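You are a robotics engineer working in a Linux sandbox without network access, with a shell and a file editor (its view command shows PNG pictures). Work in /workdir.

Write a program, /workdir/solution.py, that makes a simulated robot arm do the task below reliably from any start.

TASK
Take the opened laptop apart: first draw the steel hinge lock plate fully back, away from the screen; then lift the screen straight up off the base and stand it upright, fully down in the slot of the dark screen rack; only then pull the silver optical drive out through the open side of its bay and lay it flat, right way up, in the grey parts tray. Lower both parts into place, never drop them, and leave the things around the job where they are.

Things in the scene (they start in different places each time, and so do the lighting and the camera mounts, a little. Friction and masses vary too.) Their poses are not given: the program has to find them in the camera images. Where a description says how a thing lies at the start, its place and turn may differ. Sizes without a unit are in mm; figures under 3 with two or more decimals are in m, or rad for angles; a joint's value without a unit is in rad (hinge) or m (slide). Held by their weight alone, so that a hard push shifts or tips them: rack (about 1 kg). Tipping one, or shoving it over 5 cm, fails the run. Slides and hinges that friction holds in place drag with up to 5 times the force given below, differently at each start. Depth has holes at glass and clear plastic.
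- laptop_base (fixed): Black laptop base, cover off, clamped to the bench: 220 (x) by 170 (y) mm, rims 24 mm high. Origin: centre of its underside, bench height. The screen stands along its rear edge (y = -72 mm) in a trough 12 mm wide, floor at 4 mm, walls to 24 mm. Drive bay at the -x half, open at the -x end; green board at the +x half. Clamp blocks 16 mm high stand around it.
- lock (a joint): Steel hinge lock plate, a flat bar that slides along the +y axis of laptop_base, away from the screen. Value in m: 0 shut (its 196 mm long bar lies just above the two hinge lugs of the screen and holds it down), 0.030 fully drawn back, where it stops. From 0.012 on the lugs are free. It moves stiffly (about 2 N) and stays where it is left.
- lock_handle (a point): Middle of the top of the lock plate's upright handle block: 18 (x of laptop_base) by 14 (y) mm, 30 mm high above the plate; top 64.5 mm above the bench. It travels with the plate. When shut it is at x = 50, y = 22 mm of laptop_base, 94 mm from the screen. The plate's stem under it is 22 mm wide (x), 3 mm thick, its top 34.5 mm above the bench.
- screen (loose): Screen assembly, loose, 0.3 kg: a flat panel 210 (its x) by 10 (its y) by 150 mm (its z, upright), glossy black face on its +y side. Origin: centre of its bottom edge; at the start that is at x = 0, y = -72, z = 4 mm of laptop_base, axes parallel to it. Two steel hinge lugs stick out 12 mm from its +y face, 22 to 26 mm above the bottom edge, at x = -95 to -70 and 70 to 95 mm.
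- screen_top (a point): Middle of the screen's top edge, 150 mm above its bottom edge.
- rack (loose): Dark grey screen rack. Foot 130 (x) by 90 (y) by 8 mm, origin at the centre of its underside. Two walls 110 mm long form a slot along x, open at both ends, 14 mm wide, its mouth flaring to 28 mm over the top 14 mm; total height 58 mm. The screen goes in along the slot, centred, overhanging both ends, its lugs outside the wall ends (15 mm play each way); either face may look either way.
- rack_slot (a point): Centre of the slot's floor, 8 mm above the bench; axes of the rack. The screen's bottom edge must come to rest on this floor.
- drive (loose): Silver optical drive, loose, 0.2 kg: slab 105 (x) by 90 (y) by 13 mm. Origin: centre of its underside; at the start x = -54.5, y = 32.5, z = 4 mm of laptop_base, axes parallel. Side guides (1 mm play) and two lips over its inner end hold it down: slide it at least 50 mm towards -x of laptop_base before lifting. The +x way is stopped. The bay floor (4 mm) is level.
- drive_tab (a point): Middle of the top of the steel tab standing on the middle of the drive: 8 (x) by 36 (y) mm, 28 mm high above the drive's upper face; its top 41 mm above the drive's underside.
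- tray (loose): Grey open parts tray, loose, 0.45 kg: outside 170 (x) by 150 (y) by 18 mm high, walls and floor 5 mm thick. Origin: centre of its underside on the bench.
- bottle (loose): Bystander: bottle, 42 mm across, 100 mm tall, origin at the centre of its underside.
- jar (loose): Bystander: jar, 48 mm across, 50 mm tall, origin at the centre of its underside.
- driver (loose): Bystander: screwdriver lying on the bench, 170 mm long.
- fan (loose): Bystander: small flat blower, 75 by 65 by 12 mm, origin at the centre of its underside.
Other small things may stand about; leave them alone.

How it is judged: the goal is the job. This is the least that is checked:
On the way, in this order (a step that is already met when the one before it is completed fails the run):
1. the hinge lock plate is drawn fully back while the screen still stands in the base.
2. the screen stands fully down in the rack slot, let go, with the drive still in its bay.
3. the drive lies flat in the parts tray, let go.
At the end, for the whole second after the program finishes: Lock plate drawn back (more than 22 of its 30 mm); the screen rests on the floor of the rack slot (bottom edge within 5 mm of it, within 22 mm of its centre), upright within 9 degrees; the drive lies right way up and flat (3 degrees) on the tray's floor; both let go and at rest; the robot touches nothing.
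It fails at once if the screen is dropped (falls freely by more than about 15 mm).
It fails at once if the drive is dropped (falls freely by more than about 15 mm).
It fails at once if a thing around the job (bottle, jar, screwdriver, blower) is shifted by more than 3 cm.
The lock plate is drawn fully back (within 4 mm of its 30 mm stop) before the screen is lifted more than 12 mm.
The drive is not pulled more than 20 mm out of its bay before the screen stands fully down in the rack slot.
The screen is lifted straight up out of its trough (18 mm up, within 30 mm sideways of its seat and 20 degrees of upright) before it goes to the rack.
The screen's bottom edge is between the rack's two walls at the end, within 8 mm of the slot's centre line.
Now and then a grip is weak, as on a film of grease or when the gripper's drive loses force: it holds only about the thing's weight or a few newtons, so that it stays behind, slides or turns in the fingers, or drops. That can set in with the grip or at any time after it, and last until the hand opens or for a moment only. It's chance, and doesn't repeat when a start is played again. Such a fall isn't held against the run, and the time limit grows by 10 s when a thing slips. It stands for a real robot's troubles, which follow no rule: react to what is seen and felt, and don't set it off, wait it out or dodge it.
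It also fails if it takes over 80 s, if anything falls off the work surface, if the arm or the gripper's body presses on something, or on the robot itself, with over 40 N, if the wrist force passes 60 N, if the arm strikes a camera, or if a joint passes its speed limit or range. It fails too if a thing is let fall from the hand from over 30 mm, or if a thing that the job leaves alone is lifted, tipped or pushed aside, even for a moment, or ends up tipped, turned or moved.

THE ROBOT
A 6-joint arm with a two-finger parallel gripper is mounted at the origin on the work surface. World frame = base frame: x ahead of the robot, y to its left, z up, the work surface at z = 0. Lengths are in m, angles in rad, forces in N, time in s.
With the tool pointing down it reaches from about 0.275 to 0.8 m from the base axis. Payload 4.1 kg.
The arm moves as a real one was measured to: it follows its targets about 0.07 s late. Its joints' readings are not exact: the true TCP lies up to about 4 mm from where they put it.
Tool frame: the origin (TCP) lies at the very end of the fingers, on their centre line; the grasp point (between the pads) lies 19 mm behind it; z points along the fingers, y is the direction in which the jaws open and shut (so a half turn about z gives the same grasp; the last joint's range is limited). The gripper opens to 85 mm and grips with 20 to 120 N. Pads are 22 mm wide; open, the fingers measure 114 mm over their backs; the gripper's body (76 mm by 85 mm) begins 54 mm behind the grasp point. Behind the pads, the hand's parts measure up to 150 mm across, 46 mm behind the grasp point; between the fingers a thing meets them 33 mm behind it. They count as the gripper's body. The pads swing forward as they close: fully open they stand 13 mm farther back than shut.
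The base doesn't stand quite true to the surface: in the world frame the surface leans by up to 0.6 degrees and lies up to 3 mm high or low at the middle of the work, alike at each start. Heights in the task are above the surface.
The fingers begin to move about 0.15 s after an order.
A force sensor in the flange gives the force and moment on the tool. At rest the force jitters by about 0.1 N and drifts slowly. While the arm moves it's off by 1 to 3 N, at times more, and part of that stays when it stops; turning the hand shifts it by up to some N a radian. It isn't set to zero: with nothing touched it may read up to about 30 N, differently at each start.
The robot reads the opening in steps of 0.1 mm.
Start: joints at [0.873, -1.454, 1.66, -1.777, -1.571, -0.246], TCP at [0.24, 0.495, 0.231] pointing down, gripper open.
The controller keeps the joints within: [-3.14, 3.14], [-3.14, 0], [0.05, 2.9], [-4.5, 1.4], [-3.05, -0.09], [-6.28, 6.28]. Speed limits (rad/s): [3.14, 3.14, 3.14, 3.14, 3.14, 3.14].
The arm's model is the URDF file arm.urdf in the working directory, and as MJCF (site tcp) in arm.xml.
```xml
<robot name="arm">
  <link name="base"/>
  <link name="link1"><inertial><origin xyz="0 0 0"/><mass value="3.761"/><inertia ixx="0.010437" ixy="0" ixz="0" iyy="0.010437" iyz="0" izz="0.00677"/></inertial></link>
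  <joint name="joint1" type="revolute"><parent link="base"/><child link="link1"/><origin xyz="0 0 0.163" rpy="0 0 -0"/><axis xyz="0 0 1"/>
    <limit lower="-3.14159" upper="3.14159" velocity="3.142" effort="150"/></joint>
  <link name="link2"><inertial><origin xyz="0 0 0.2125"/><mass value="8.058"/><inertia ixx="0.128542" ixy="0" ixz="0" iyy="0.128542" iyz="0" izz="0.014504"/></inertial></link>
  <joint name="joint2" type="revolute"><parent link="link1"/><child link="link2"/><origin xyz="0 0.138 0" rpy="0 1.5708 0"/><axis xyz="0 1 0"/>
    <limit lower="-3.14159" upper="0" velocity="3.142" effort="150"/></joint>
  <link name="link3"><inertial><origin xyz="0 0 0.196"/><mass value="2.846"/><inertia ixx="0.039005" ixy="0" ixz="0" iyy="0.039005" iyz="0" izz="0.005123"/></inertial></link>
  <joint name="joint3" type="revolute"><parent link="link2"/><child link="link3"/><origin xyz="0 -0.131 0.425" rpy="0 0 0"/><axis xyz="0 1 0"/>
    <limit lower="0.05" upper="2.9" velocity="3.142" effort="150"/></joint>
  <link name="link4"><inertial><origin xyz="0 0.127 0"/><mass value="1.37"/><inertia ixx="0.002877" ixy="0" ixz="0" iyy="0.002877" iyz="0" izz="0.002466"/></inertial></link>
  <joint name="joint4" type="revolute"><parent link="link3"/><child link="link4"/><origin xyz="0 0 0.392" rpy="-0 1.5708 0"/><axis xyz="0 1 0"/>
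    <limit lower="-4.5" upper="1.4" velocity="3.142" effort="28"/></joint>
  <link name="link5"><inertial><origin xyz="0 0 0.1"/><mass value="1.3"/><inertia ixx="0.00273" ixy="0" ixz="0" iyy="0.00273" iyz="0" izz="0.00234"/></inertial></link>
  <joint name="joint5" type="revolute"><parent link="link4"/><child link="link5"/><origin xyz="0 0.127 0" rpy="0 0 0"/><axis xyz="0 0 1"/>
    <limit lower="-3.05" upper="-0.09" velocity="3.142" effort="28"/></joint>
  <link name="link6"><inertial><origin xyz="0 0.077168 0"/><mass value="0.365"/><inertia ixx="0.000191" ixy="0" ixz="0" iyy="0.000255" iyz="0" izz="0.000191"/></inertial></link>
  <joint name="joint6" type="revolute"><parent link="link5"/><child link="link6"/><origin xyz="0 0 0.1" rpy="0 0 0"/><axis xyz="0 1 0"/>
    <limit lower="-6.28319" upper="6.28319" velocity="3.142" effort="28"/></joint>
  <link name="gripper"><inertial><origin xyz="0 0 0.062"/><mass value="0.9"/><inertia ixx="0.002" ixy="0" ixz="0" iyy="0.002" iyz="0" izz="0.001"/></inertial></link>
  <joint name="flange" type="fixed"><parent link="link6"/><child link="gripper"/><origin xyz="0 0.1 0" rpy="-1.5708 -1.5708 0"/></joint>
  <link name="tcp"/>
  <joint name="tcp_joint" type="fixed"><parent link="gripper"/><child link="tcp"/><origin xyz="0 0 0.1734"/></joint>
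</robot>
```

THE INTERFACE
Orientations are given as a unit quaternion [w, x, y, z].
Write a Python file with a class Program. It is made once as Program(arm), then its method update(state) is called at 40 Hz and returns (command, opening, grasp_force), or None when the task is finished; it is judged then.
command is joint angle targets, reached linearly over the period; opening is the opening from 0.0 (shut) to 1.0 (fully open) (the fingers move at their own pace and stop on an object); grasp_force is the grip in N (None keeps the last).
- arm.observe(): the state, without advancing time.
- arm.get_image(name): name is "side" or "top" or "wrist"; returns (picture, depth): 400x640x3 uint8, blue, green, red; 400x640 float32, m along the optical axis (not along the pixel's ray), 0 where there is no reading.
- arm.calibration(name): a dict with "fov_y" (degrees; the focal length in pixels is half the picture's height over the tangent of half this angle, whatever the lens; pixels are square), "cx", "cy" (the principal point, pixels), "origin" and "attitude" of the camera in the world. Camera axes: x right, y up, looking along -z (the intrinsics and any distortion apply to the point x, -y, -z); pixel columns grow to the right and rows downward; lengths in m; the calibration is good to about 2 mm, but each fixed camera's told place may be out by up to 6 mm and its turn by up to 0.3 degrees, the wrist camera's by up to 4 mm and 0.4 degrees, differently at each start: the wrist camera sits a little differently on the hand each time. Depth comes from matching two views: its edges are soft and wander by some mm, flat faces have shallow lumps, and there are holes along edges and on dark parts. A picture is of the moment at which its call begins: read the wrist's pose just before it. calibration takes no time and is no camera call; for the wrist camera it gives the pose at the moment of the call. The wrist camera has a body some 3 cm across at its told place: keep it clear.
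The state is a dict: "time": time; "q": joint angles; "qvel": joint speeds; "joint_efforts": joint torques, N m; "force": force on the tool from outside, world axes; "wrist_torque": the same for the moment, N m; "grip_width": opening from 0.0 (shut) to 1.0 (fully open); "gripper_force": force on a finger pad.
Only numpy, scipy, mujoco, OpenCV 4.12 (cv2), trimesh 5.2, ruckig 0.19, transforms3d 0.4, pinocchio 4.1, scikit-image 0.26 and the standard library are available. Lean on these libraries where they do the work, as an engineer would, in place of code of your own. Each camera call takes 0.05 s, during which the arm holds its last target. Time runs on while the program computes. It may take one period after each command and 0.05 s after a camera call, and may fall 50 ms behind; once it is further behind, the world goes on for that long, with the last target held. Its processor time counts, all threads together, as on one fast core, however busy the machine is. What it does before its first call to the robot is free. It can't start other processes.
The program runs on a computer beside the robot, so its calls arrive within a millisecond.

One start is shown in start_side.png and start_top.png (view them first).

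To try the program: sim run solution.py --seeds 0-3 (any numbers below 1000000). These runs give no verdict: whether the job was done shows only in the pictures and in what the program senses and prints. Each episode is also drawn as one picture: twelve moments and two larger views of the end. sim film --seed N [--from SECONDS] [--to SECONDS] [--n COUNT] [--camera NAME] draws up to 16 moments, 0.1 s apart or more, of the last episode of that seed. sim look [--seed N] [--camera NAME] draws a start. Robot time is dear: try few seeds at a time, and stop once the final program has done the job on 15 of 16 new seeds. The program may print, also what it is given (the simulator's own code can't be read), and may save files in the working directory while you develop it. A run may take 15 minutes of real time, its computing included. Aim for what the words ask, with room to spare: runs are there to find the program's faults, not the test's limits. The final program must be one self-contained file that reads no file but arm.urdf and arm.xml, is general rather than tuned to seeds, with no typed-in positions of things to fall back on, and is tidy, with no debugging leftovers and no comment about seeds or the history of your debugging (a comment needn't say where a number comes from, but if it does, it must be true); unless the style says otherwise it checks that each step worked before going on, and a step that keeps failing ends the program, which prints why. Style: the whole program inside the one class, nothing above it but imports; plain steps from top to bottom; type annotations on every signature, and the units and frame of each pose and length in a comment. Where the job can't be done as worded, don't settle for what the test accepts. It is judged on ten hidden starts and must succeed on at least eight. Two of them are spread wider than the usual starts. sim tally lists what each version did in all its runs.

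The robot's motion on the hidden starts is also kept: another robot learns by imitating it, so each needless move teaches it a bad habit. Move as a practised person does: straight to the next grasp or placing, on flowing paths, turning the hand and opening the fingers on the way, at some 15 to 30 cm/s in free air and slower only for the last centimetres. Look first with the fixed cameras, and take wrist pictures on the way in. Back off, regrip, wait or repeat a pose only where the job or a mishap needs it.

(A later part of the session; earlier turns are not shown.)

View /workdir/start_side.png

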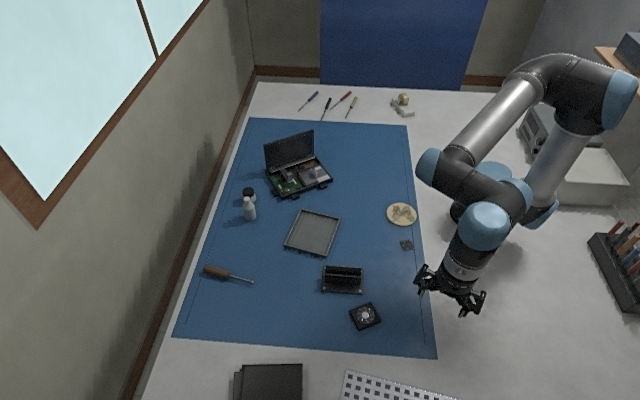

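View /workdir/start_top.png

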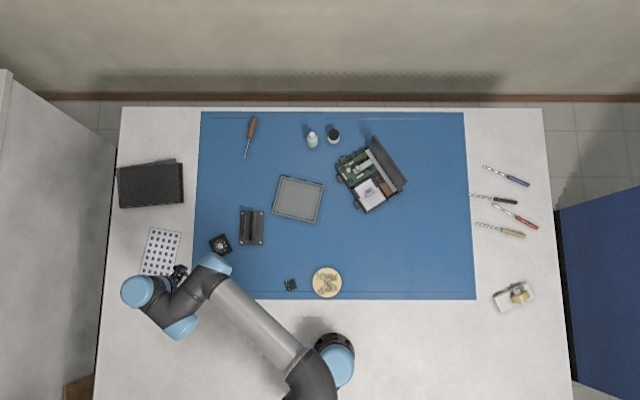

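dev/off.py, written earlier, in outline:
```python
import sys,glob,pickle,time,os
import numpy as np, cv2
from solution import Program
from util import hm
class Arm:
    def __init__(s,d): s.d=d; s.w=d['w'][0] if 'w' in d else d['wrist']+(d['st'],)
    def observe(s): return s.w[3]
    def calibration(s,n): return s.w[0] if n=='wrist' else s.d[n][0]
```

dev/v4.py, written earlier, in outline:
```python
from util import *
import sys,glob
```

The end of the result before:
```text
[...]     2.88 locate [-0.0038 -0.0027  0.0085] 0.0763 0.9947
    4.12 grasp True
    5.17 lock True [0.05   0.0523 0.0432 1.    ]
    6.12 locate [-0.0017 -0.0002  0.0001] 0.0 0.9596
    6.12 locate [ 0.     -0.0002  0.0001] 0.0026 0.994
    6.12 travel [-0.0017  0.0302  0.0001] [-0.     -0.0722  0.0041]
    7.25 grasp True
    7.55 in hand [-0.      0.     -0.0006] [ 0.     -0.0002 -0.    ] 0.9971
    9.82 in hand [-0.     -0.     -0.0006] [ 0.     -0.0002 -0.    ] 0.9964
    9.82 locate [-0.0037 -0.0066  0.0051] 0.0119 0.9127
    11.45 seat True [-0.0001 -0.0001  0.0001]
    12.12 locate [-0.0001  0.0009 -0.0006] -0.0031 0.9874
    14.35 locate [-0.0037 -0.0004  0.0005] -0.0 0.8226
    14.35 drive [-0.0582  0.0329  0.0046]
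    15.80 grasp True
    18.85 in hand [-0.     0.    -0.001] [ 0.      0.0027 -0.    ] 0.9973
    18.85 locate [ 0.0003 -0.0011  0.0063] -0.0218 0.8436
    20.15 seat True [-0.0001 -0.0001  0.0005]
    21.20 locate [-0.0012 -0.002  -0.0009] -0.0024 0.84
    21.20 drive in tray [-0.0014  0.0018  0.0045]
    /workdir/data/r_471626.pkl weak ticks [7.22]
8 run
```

```bash
cd /workdir/dev; python pl.py 476294 7.3 12.5 x | awk 'NR%2==0' | cut -c1-120 | head -100
cat > v6.py <<'E'
from off import *
from v4 import scat
rows=[]
for k in ('471839','384461','349319','471626'):
    d=pickle.load(open(f'data/r_{k}.pkl','rb')); a=Arm(d); p=Program(a); p.calibrate_mount(); p.survey()
    a.w=d['w'][1]; L,_=p.locate(p.look(),p.laptop_faces,p.laptop,.038)
    a.w=d['w'][6]; P=p.look(); D=L@p.shift([-.0545,.0325,.004]); Q=p.into(D,P); print(p.into(D,p.eye))
    Q=Q[(np.abs(Q[:,:2])<.04).all(1)&(Q[:,2]<.06)]
    rows.append(np.hstack([scat(Q[Q[:,2]>.023][:,:2],-30,30,-30,30,5),scat(Q[np.abs(Q[:,1])<.02][:,[0,2]],-30,30,0,60,5),scat(Q[np.abs(Q[:,0])<.01][:,[1,2]],-30,30,0,60,5)]))
    rows[-1]=np.hstack([cv2.erode(rows[-1],np.ones((2,2))),cv2.resize(a.w[1],(480,300)),cv2.resize(d['w'][7][1],(480,300))])
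cv2.imwrite('m2.png',np.vstack(rows))
E
python v6.py
```

View /workdir/m.png

View /workdir/m2.png

```text
7.333 [ 552.2 -314.8  136. ] [ 0.1 -0.  -7.6] [-1.  -0.2 -0.5] 38.0 0.0
7.383 [ 552.1 -314.7  131. ] [ 0.1 -0.1 -5. ] [ 1.  -1.7 -1.6] 38.0 0.0
7.433 [ 552.1 -314.7  127.4] [ 0.2 -0.1 -2.5] [-0.2 -0.8 -0.7] 38.0 0.0
7.483 [ 552.2 -314.8  125.5] [ 0.1 -0.1 -0.7] [ 0.3 -0.1 -0.9] 38.0 0.0
7.533 [ 552.2 -314.7  124.7] [ 0.1 -0.1  0.1] [ 0.  -0.  -0.9] 32.1 0.0
7.583 [ 552.2 -314.8  124.6] [ 0.1 -0.   0.2] [-0.2 -0.2  0. ] 24.8 0.0
7.633 [ 552.3 -314.8  124.7] [ 0.  -0.   0.1] [-0.2 -0.1  0.1] 17.3 0.0
7.683 [ 552.3 -314.8  124.8] [0. 0. 0.] [1.6 3.7 2.2] 9.9 7.4
7.733 [ 552.3 -314.9  124.9] [0.  0.1 0.1] [-0.6 -1.  -0.7] 9.4 51.1
7.783 [ 552.3 -314.9  124.9] [0.  0.1 0.9] [-0.4 -1.5 -1. ] 9.4 51.1
7.833 [ 552.1 -314.8  125.1] [ 0.1 -0.   3.1] [-1.1 -1.1 -3.9] 9.4 50.7
7.883 [ 552.  -314.7  126.2] [ 0.3 -0.1  6.3] [-0.3 -1.3 -3.9] 9.4 50.7
7.933 [ 551.9 -314.7  129.1] [ 0.3 -0.2  9.7] [-0.3 -1.2 -4.7] 9.4 50.7
7.983 [ 551.9 -314.6  134. ] [ 0.4 -0.2 13. ] [-0.2 -0.6 -4.8] 9.4 50.7
8.083 [ 552.4 -315.   146.3] [-0.2  0.2 10.3] [ 0.8 -0.8 -0.6] 9.4 50.7
8.133 [ 552.  -314.6  150.7] [ 0.3  0.2 15.8] [-0.2  0.2 -6.2] 9.4 50.6
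8.183 [ 552.  -314.3  159.1] [ 0.3  1.4 17.2] [ 0.4 -1.2 -4.2] 9.4 50.7
8.233 [ 552.1 -313.7  169.1] [ 0.   4.1 16. ] [ 0.7 -0.6 -3.6] 9.4 50.7
8.283 [ 552.1 -311.8  178.7] [-0.2  7.1 13.4] [-0.1 -1.7 -3.2] 9.4 50.7
8.333 [ 552.  -308.1  187.1] [-0.4 10.1 10.1] [-0.  -0.9 -1.4] 9.4 50.7
8.383 [ 551.8 -302.7  193.6] [-0.5 13.1  6.7] [-0.3 -2.1 -4. ] 9.4 50.7
8.433 [ 551.5 -295.4  198.1] [-0.6 16.   3.6] [-0.4 -2.7 -1.8] 9.4 50.7
8.483 [ 551.2 -286.4  200.6] [-0.8 18.9  1.4] [ 0.1 -1.8 -1.5] 9.4 50.6
8.533 [ 550.7 -275.6  201.7] [-0.8 21.5  0.3] [-0.4 -1.  -2.2] 9.7 24.1
8.583 [ 550.2 -263.2  201.8] [-0.9 22.9  0.2] [ 0.9  0.1 -1.6] 9.7 19.6
8.633 [ 549.6 -249.6  201.7] [-0.8 23.4  0.3] [ 0.2  1.1 -2.9] 9.1 54.8
8.683 [ 549.1 -235.6  201.7] [-0.8 23.4  0.3] [ 0.8 -1.9 -4.2] 9.1 54.8
8.733 [ 548.6 -221.6  201.7] [-0.9 23.4  0.3] [ 2.2 -0.7 -3.2] 9.1 54.8
8.783 [ 548.  -207.6  201.7] [-0.9 23.3  0.3] [ 1.9 -1.  -2.3] 9.1 54.8
8.833 [ 547.5 -193.6  201.8] [-0.9 23.3  0.2] [ 1.  -0.1 -1.8] 9.1 54.8
8.883 [ 546.9 -179.6  201.8] [-0.9 23.3  0.2] [-0.6  0.2 -1.7] 9.1 54.8
8.933 [ 546.4 -165.6  201.8] [-0.9 23.3  0.2] [ 0.3 -0.3 -1. ] 9.1 54.8
8.983 [ 545.8 -151.6  201.8] [-0.9 23.3  0.2] [-1.4 -1.  -1.8] 9.1 54.8
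9.033 [ 545.3 -137.6  201.8] [-0.9 23.3  0.2] [-0.8 -0.3 -3. ] 9.1 54.8
9.083 [ 544.7 -123.6  201.8] [-0.9 23.3  0.2] [-1.2 -0.6 -1.2] 9.1 54.8
9.133 [ 544.2 -109.6  201.8] [-0.9 23.3  0.2] [-0.9  0.8 -1.5] 9.1 54.8
9.183 [543.6 -95.7 201.8] [-0.9 23.3  0.2] [-0.4  0.1 -1.5] 9.1 54.8
9.233 [543.1 -81.7 201.8] [-0.9 23.3  0.2] [-1.2 -0.8 -2.4] 9.1 54.8
9.283 [542.5 -67.7 201.8] [-0.9 23.3  0.2] [-1.8 -0.6 -2.6] 9.1 54.8
9.333 [542.  -53.7 201.8] [-0.9 23.3  0.2] [ 0.9  1.2 -1.3] 9.1 54.8
9.383 [541.4 -39.7 201.8] [-0.9 23.3  0.2] [-0.2  1.3 -3.5] 9.1 54.8
9.433 [540.8 -25.7 201.8] [-0.8 23.3  0.2] [-2.   0.9 -3.7] 9.1 54.8
9.483 [540.3 -11.8 201.8] [-0.9 23.3  0.2] [-1.7 -0.6 -2.9] 9.1 54.8
9.533 [539.8   2.2 201.8] [-0.9 23.4  0.2] [-0.8 -0.9 -3.9] 9.1 54.8
9.583 [539.2  16.2 201.8] [-0.9 23.4  0.2] [-1.7  0.3 -1.8] 9.1 54.8
9.633 [538.6  30.2 201.8] [-0.9 23.4  0.2] [-0.1  0.6 -1.8] 9.1 54.8
9.683 [538.1  44.2 201.8] [-0.9 23.4  0.2] [-0.2 -0.8 -0.5] 9.1 54.8
9.733 [537.5  58.2 201.8] [-0.8 23.4  0.2] [ 1.1  0.3 -1.9] 9.1 54.8
9.783 [537.   72.1 201.8] [-0.9 23.4  0.2] [ 1.1 -2.2 -2.5] 9.1 54.8
9.833 [536.4  86.1 201.8] [-0.8 23.4  0.2] [-1.6 -0.5 -0.9] 9.1 54.8
9.883 [535.9 100.1 201.7] [-0.9 23.4  0.3] [-2.   0.6 -2.7] 9.1 54.8
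9.933 [535.3 114.1 201.8] [-0.9 23.4  0.2] [-1.3  0.9 -3.1] 9.1 54.8
9.983 [534.8 128.1 201.8] [-0.9 23.4  0.2] [-0.5  0.1 -2.3] 9.1 54.8
10.033 [534.2 142.1 201.8] [-0.8 23.4  0.2] [-1.9 -0.2 -1.5] 9.1 54.8
10.083 [533.7 156.1 201.8] [-0.8 23.4  0.2] [-1.4 -1.1 -1.9] 9.1 54.8
10.133 [533.1 170.  201.8] [-0.8 23.4  0.2] [-0.   1.6 -1.9] 9.1 54.8
10.183 [532.6 184.  201.8] [-0.8 23.4  0.2] [-0.2  1.3 -1.4] 9.1 54.8
10.233 [532.  198.  201.8] [-0.8 23.4  0.2] [ 0.2 -0.1 -3.2] 9.1 54.8
10.283 [531.5 212.  201.8] [-0.9 23.4  0.2] [-1.7 -1.7 -4.6] 9.1 54.8
10.333 [530.9 226.  201.8] [-0.9 23.4  0.2] [-1.8  0.8 -1. ] 9.1 54.8
10.383 [530.4 240.  201.8] [-0.9 23.4  0.2] [-1.8 -0.1 -3.5] 9.1 54.8
10.433 [529.8 253.9 201.8] [-0.9 23.4  0.2] [-2.5  2.4 -2.8] 9.1 54.8
10.483 [529.3 267.9 201.8] [-0.9 23.4  0.2] [-0.9  1.  -3.3] 9.1 54.8
10.533 [528.7 281.9 201.8] [-0.9 23.4  0.2] [-0.1  0.8 -1.8] 9.1 54.8
10.633 [527.7 304.2 201.7] [-0.4 15.   0.3] [-1.5  2.2 -2.9] 9.1 54.8
10.683 [527.5 311.5 201.6] [-0.9 21.   0.4] [-2.2 -1.8 -4.1] 9.1 54.8
10.733 [527.  323.5 201.7] [-1.5 21.3  0.3] [-0.4  1.3 -1.4] 9.1 54.8
10.783 [526.2 336.3 201.8] [-1.7 19.7  0.2] [ 0.8  1.9 -3. ] 9.1 54.8
10.833 [525.2 348.3 201.8] [-1.5 17.7  0.2] [-1.3  1.9 -3.2] 9.1 54.8
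10.883 [524.1 359.2 201.7] [-1.1 15.8  0.2] [-1.9  0.5 -2.8] 9.1 54.8
10.933 [523.3 368.9 201.6] [-0.6 14.  -0.6] [-2.   1.4 -2.5] 9.1 54.8
10.983 [522.9 377.6 201.3] [-0.4 11.5 -2.5] [-1.9  2.3 -1.1] 9.1 54.9
11.033 [522.6 385.  200. ] [-0.3  8.6 -5. ] [-1.1  2.3  0.4] 9.1 54.9
11.083 [522.4 390.7 197.3] [-0.2  5.6 -7.4] [-0.3  2.7 -1.5] 9.1 54.9
11.133 [522.2 394.6 193.2] [-0.1  2.9 -9.2] [-1.6  2.2 -1.6] 9.1 54.9
11.183 [522.1 396.7 187.8] [ 0.1  0.9 -9.8] [0. 0. 0.] 9.1 54.9
11.233 [522.  397.6 181.8] [ 0.1  0.1 -9.8] [ 0.2 -0.8  0.6] 9.1 54.9
11.283 [522.  397.7 175.8] [ 0.2 -0.1 -9.8] [-1.4  0.4 -0.4] 9.1 54.9
11.333 [522.  397.7 169.7] [ 0.2 -0.  -9.7] [-0.1 -1.7  0.3] 9.1 54.9
11.383 [522.  397.6 163.7] [ 0.1  0.  -9.7] [-0.8 -0.1  0.8] 9.1 54.8
11.433 [522.  397.6 157.7] [ 0.1  0.  -9.7] [-1.4 -1.1  2. ] 9.1 54.8
11.483 [522.  397.6 151.7] [ 0.1  0.  -9.6] [-1.2 -0.2  1.1] 9.1 54.8
11.533 [522.  397.6 145.8] [ 0.2  0.1 -8.6] [-0.5 -0.9  1.1] 9.1 54.8
11.583 [522.  397.6 140.2] [ 0.2  0.1 -6.7] [0.2 0.1 0.1] 9.1 54.8
11.633 [521.9 397.5 135.5] [ 0.3  0.1 -4.2] [-0.3 -0.3  1. ] 9.1 54.8
11.683 [521.8 397.5 132.3] [ 0.3  0.1 -2.1] [-0.2 -1.8  0.7] 9.1 54.8
11.733 [521.9 397.5 130.5] [ 0.3  0.1 -1. ] [-1.2 -1.3  0.5] 9.1 54.8
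11.783 [522.1 397.6 129.8] [-0.2 -0.1  0.1] [-1.5 -1.7  8.8] 9.1 56.1
11.833 [522.1 397.5 129.9] [-0.1 -0.   0. ] [-2.4 -1.5  6.2] 9.1 55.9
11.883 [521.9 397.5 130. ] [ 0.   0.  -0.1] [-2.1 -1.7  5.2] 9.1 55.7
11.933 [521.9 397.5 130. ] [ 0.  0. -0.] [-1.5 -1.2  3.3] 11.5 0.0
11.983 [522.  397.5 130. ] [ 0.  -0.   0.1] [-1.7 -1.2  3.4] 18.7 0.0
12.033 [521.9 397.5 130. ] [0. 0. 1.] [-1.5 -1.4  3.5] 26.1 0.0
12.083 [521.9 397.5 130.4] [0.1 0.  3. ] [-1.2 -0.8  2.5] 33.5 0.0
12.133 [521.8 397.5 131.6] [0.1 0.1 6. ] [ 0.1 -1.1  2.8] 35.9 0.0
12.183 [521.8 397.4 134.6] [0.2 0.1 9.3] [-0.3 -1.6  2.6] 36.0 0.0
12.233 [521.8 397.4 139.4] [ 0.2  0.1 11.9] [-0.1 -1.1  3.3] 36.0 0.0
12.283 [521.8 397.4 146. ] [ 0.2  0.1 13.2] [-0.5 -1.3  1.8] 36.0 0.0
12.333 [521.9 397.5 153.7] [ 0.1  0.1 13.2] [-2.1  0.1  3.8] 36.0 0.0
12.383 [522.  397.5 161.6] [ 0. -0. 12.] [ 1.1 -1.6  4.1] 36.0 0.0
[-0.0001 -0.0424  0.3161]
[-0.0111 -0.0369  0.3205]
[ 0.0052 -0.0367  0.3134]
[ 0.0113 -0.0433  0.3143]
```

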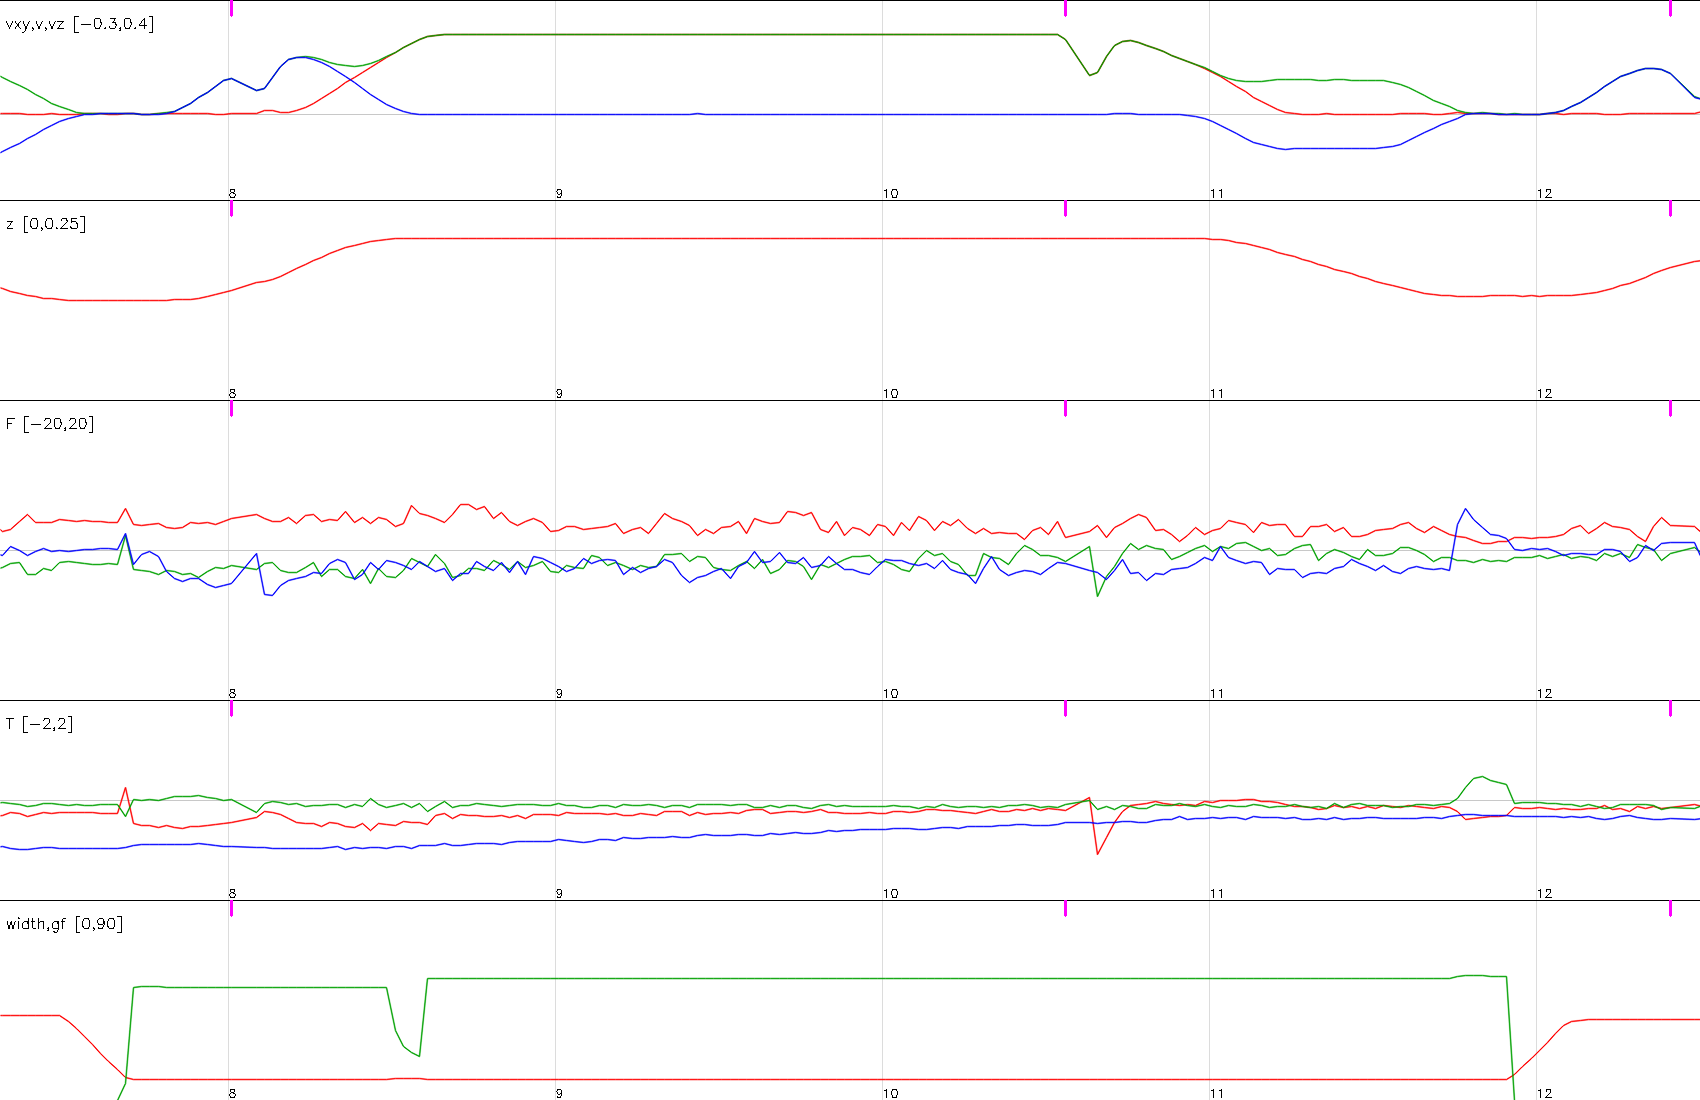

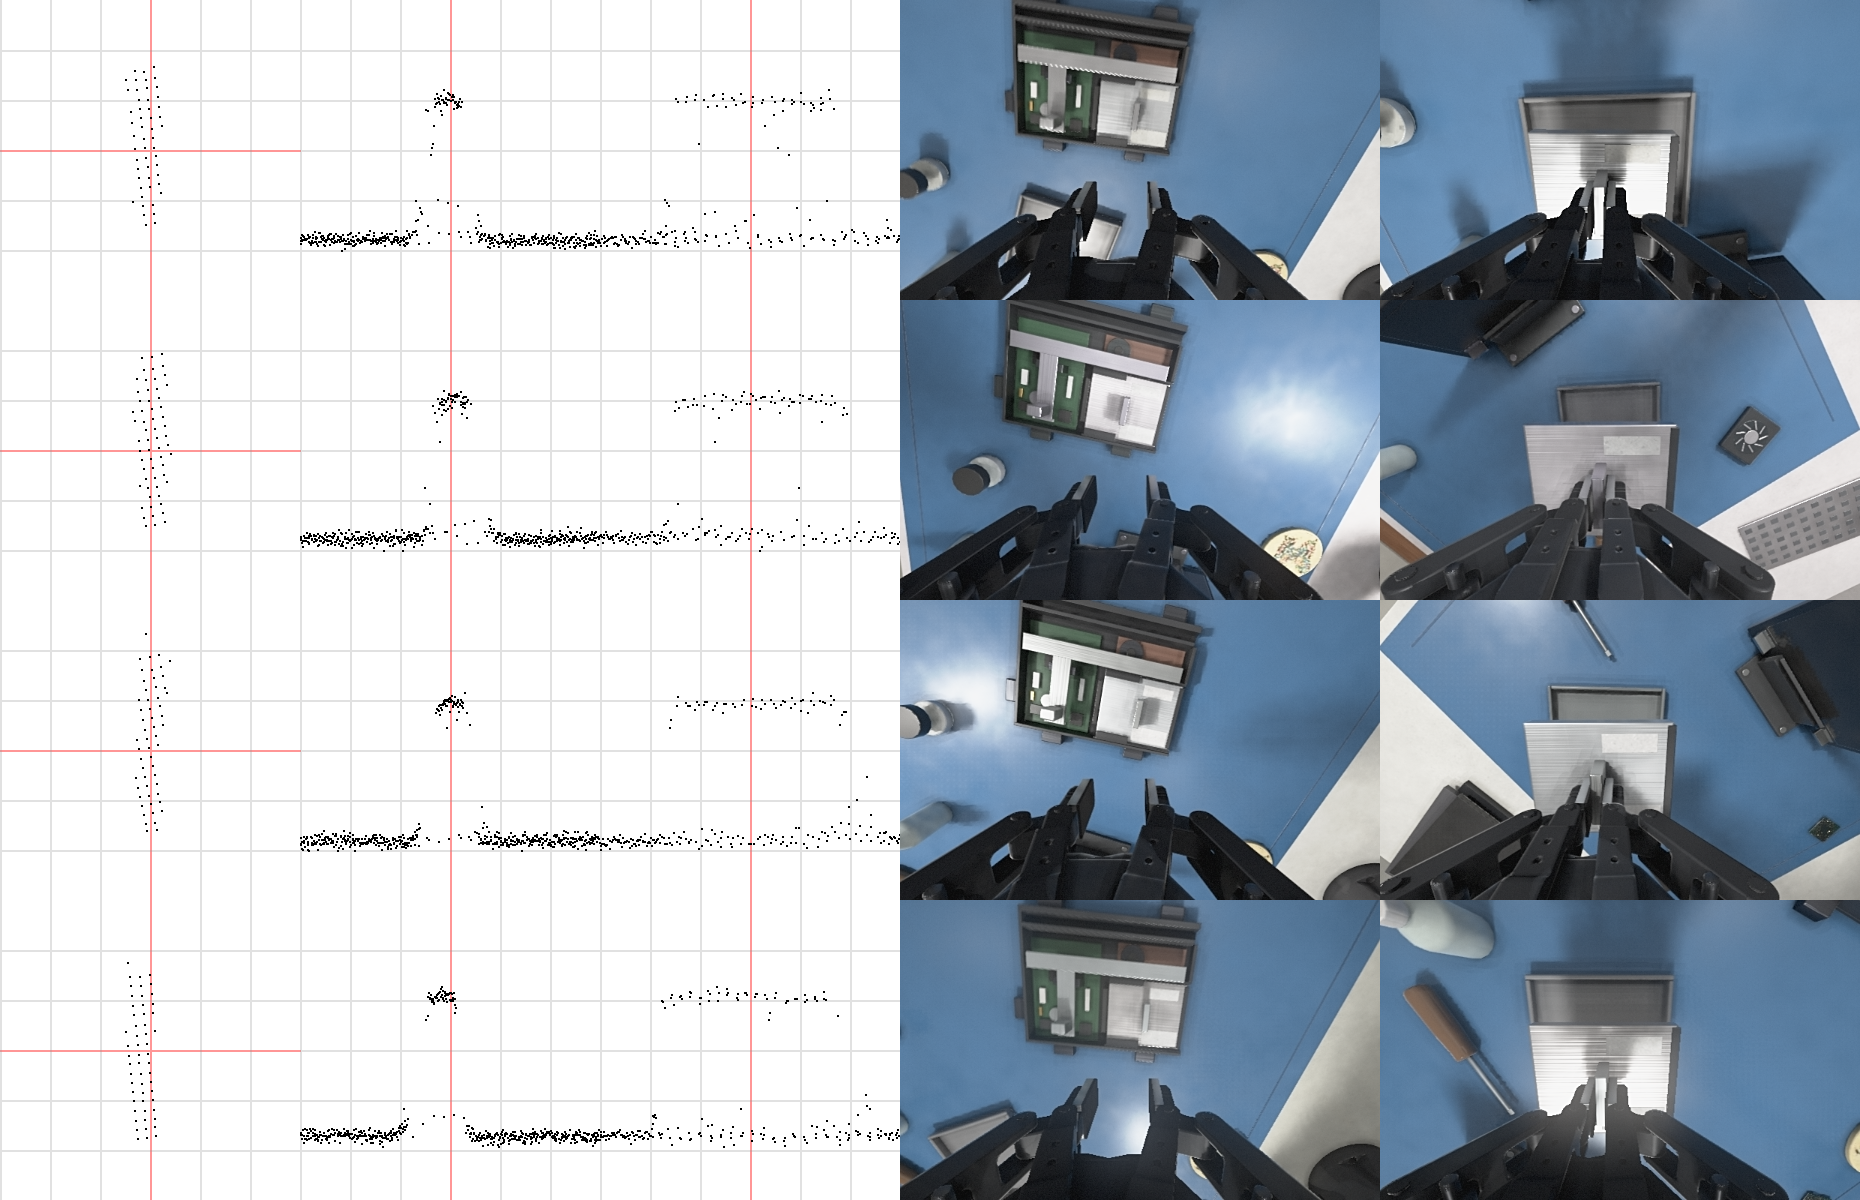

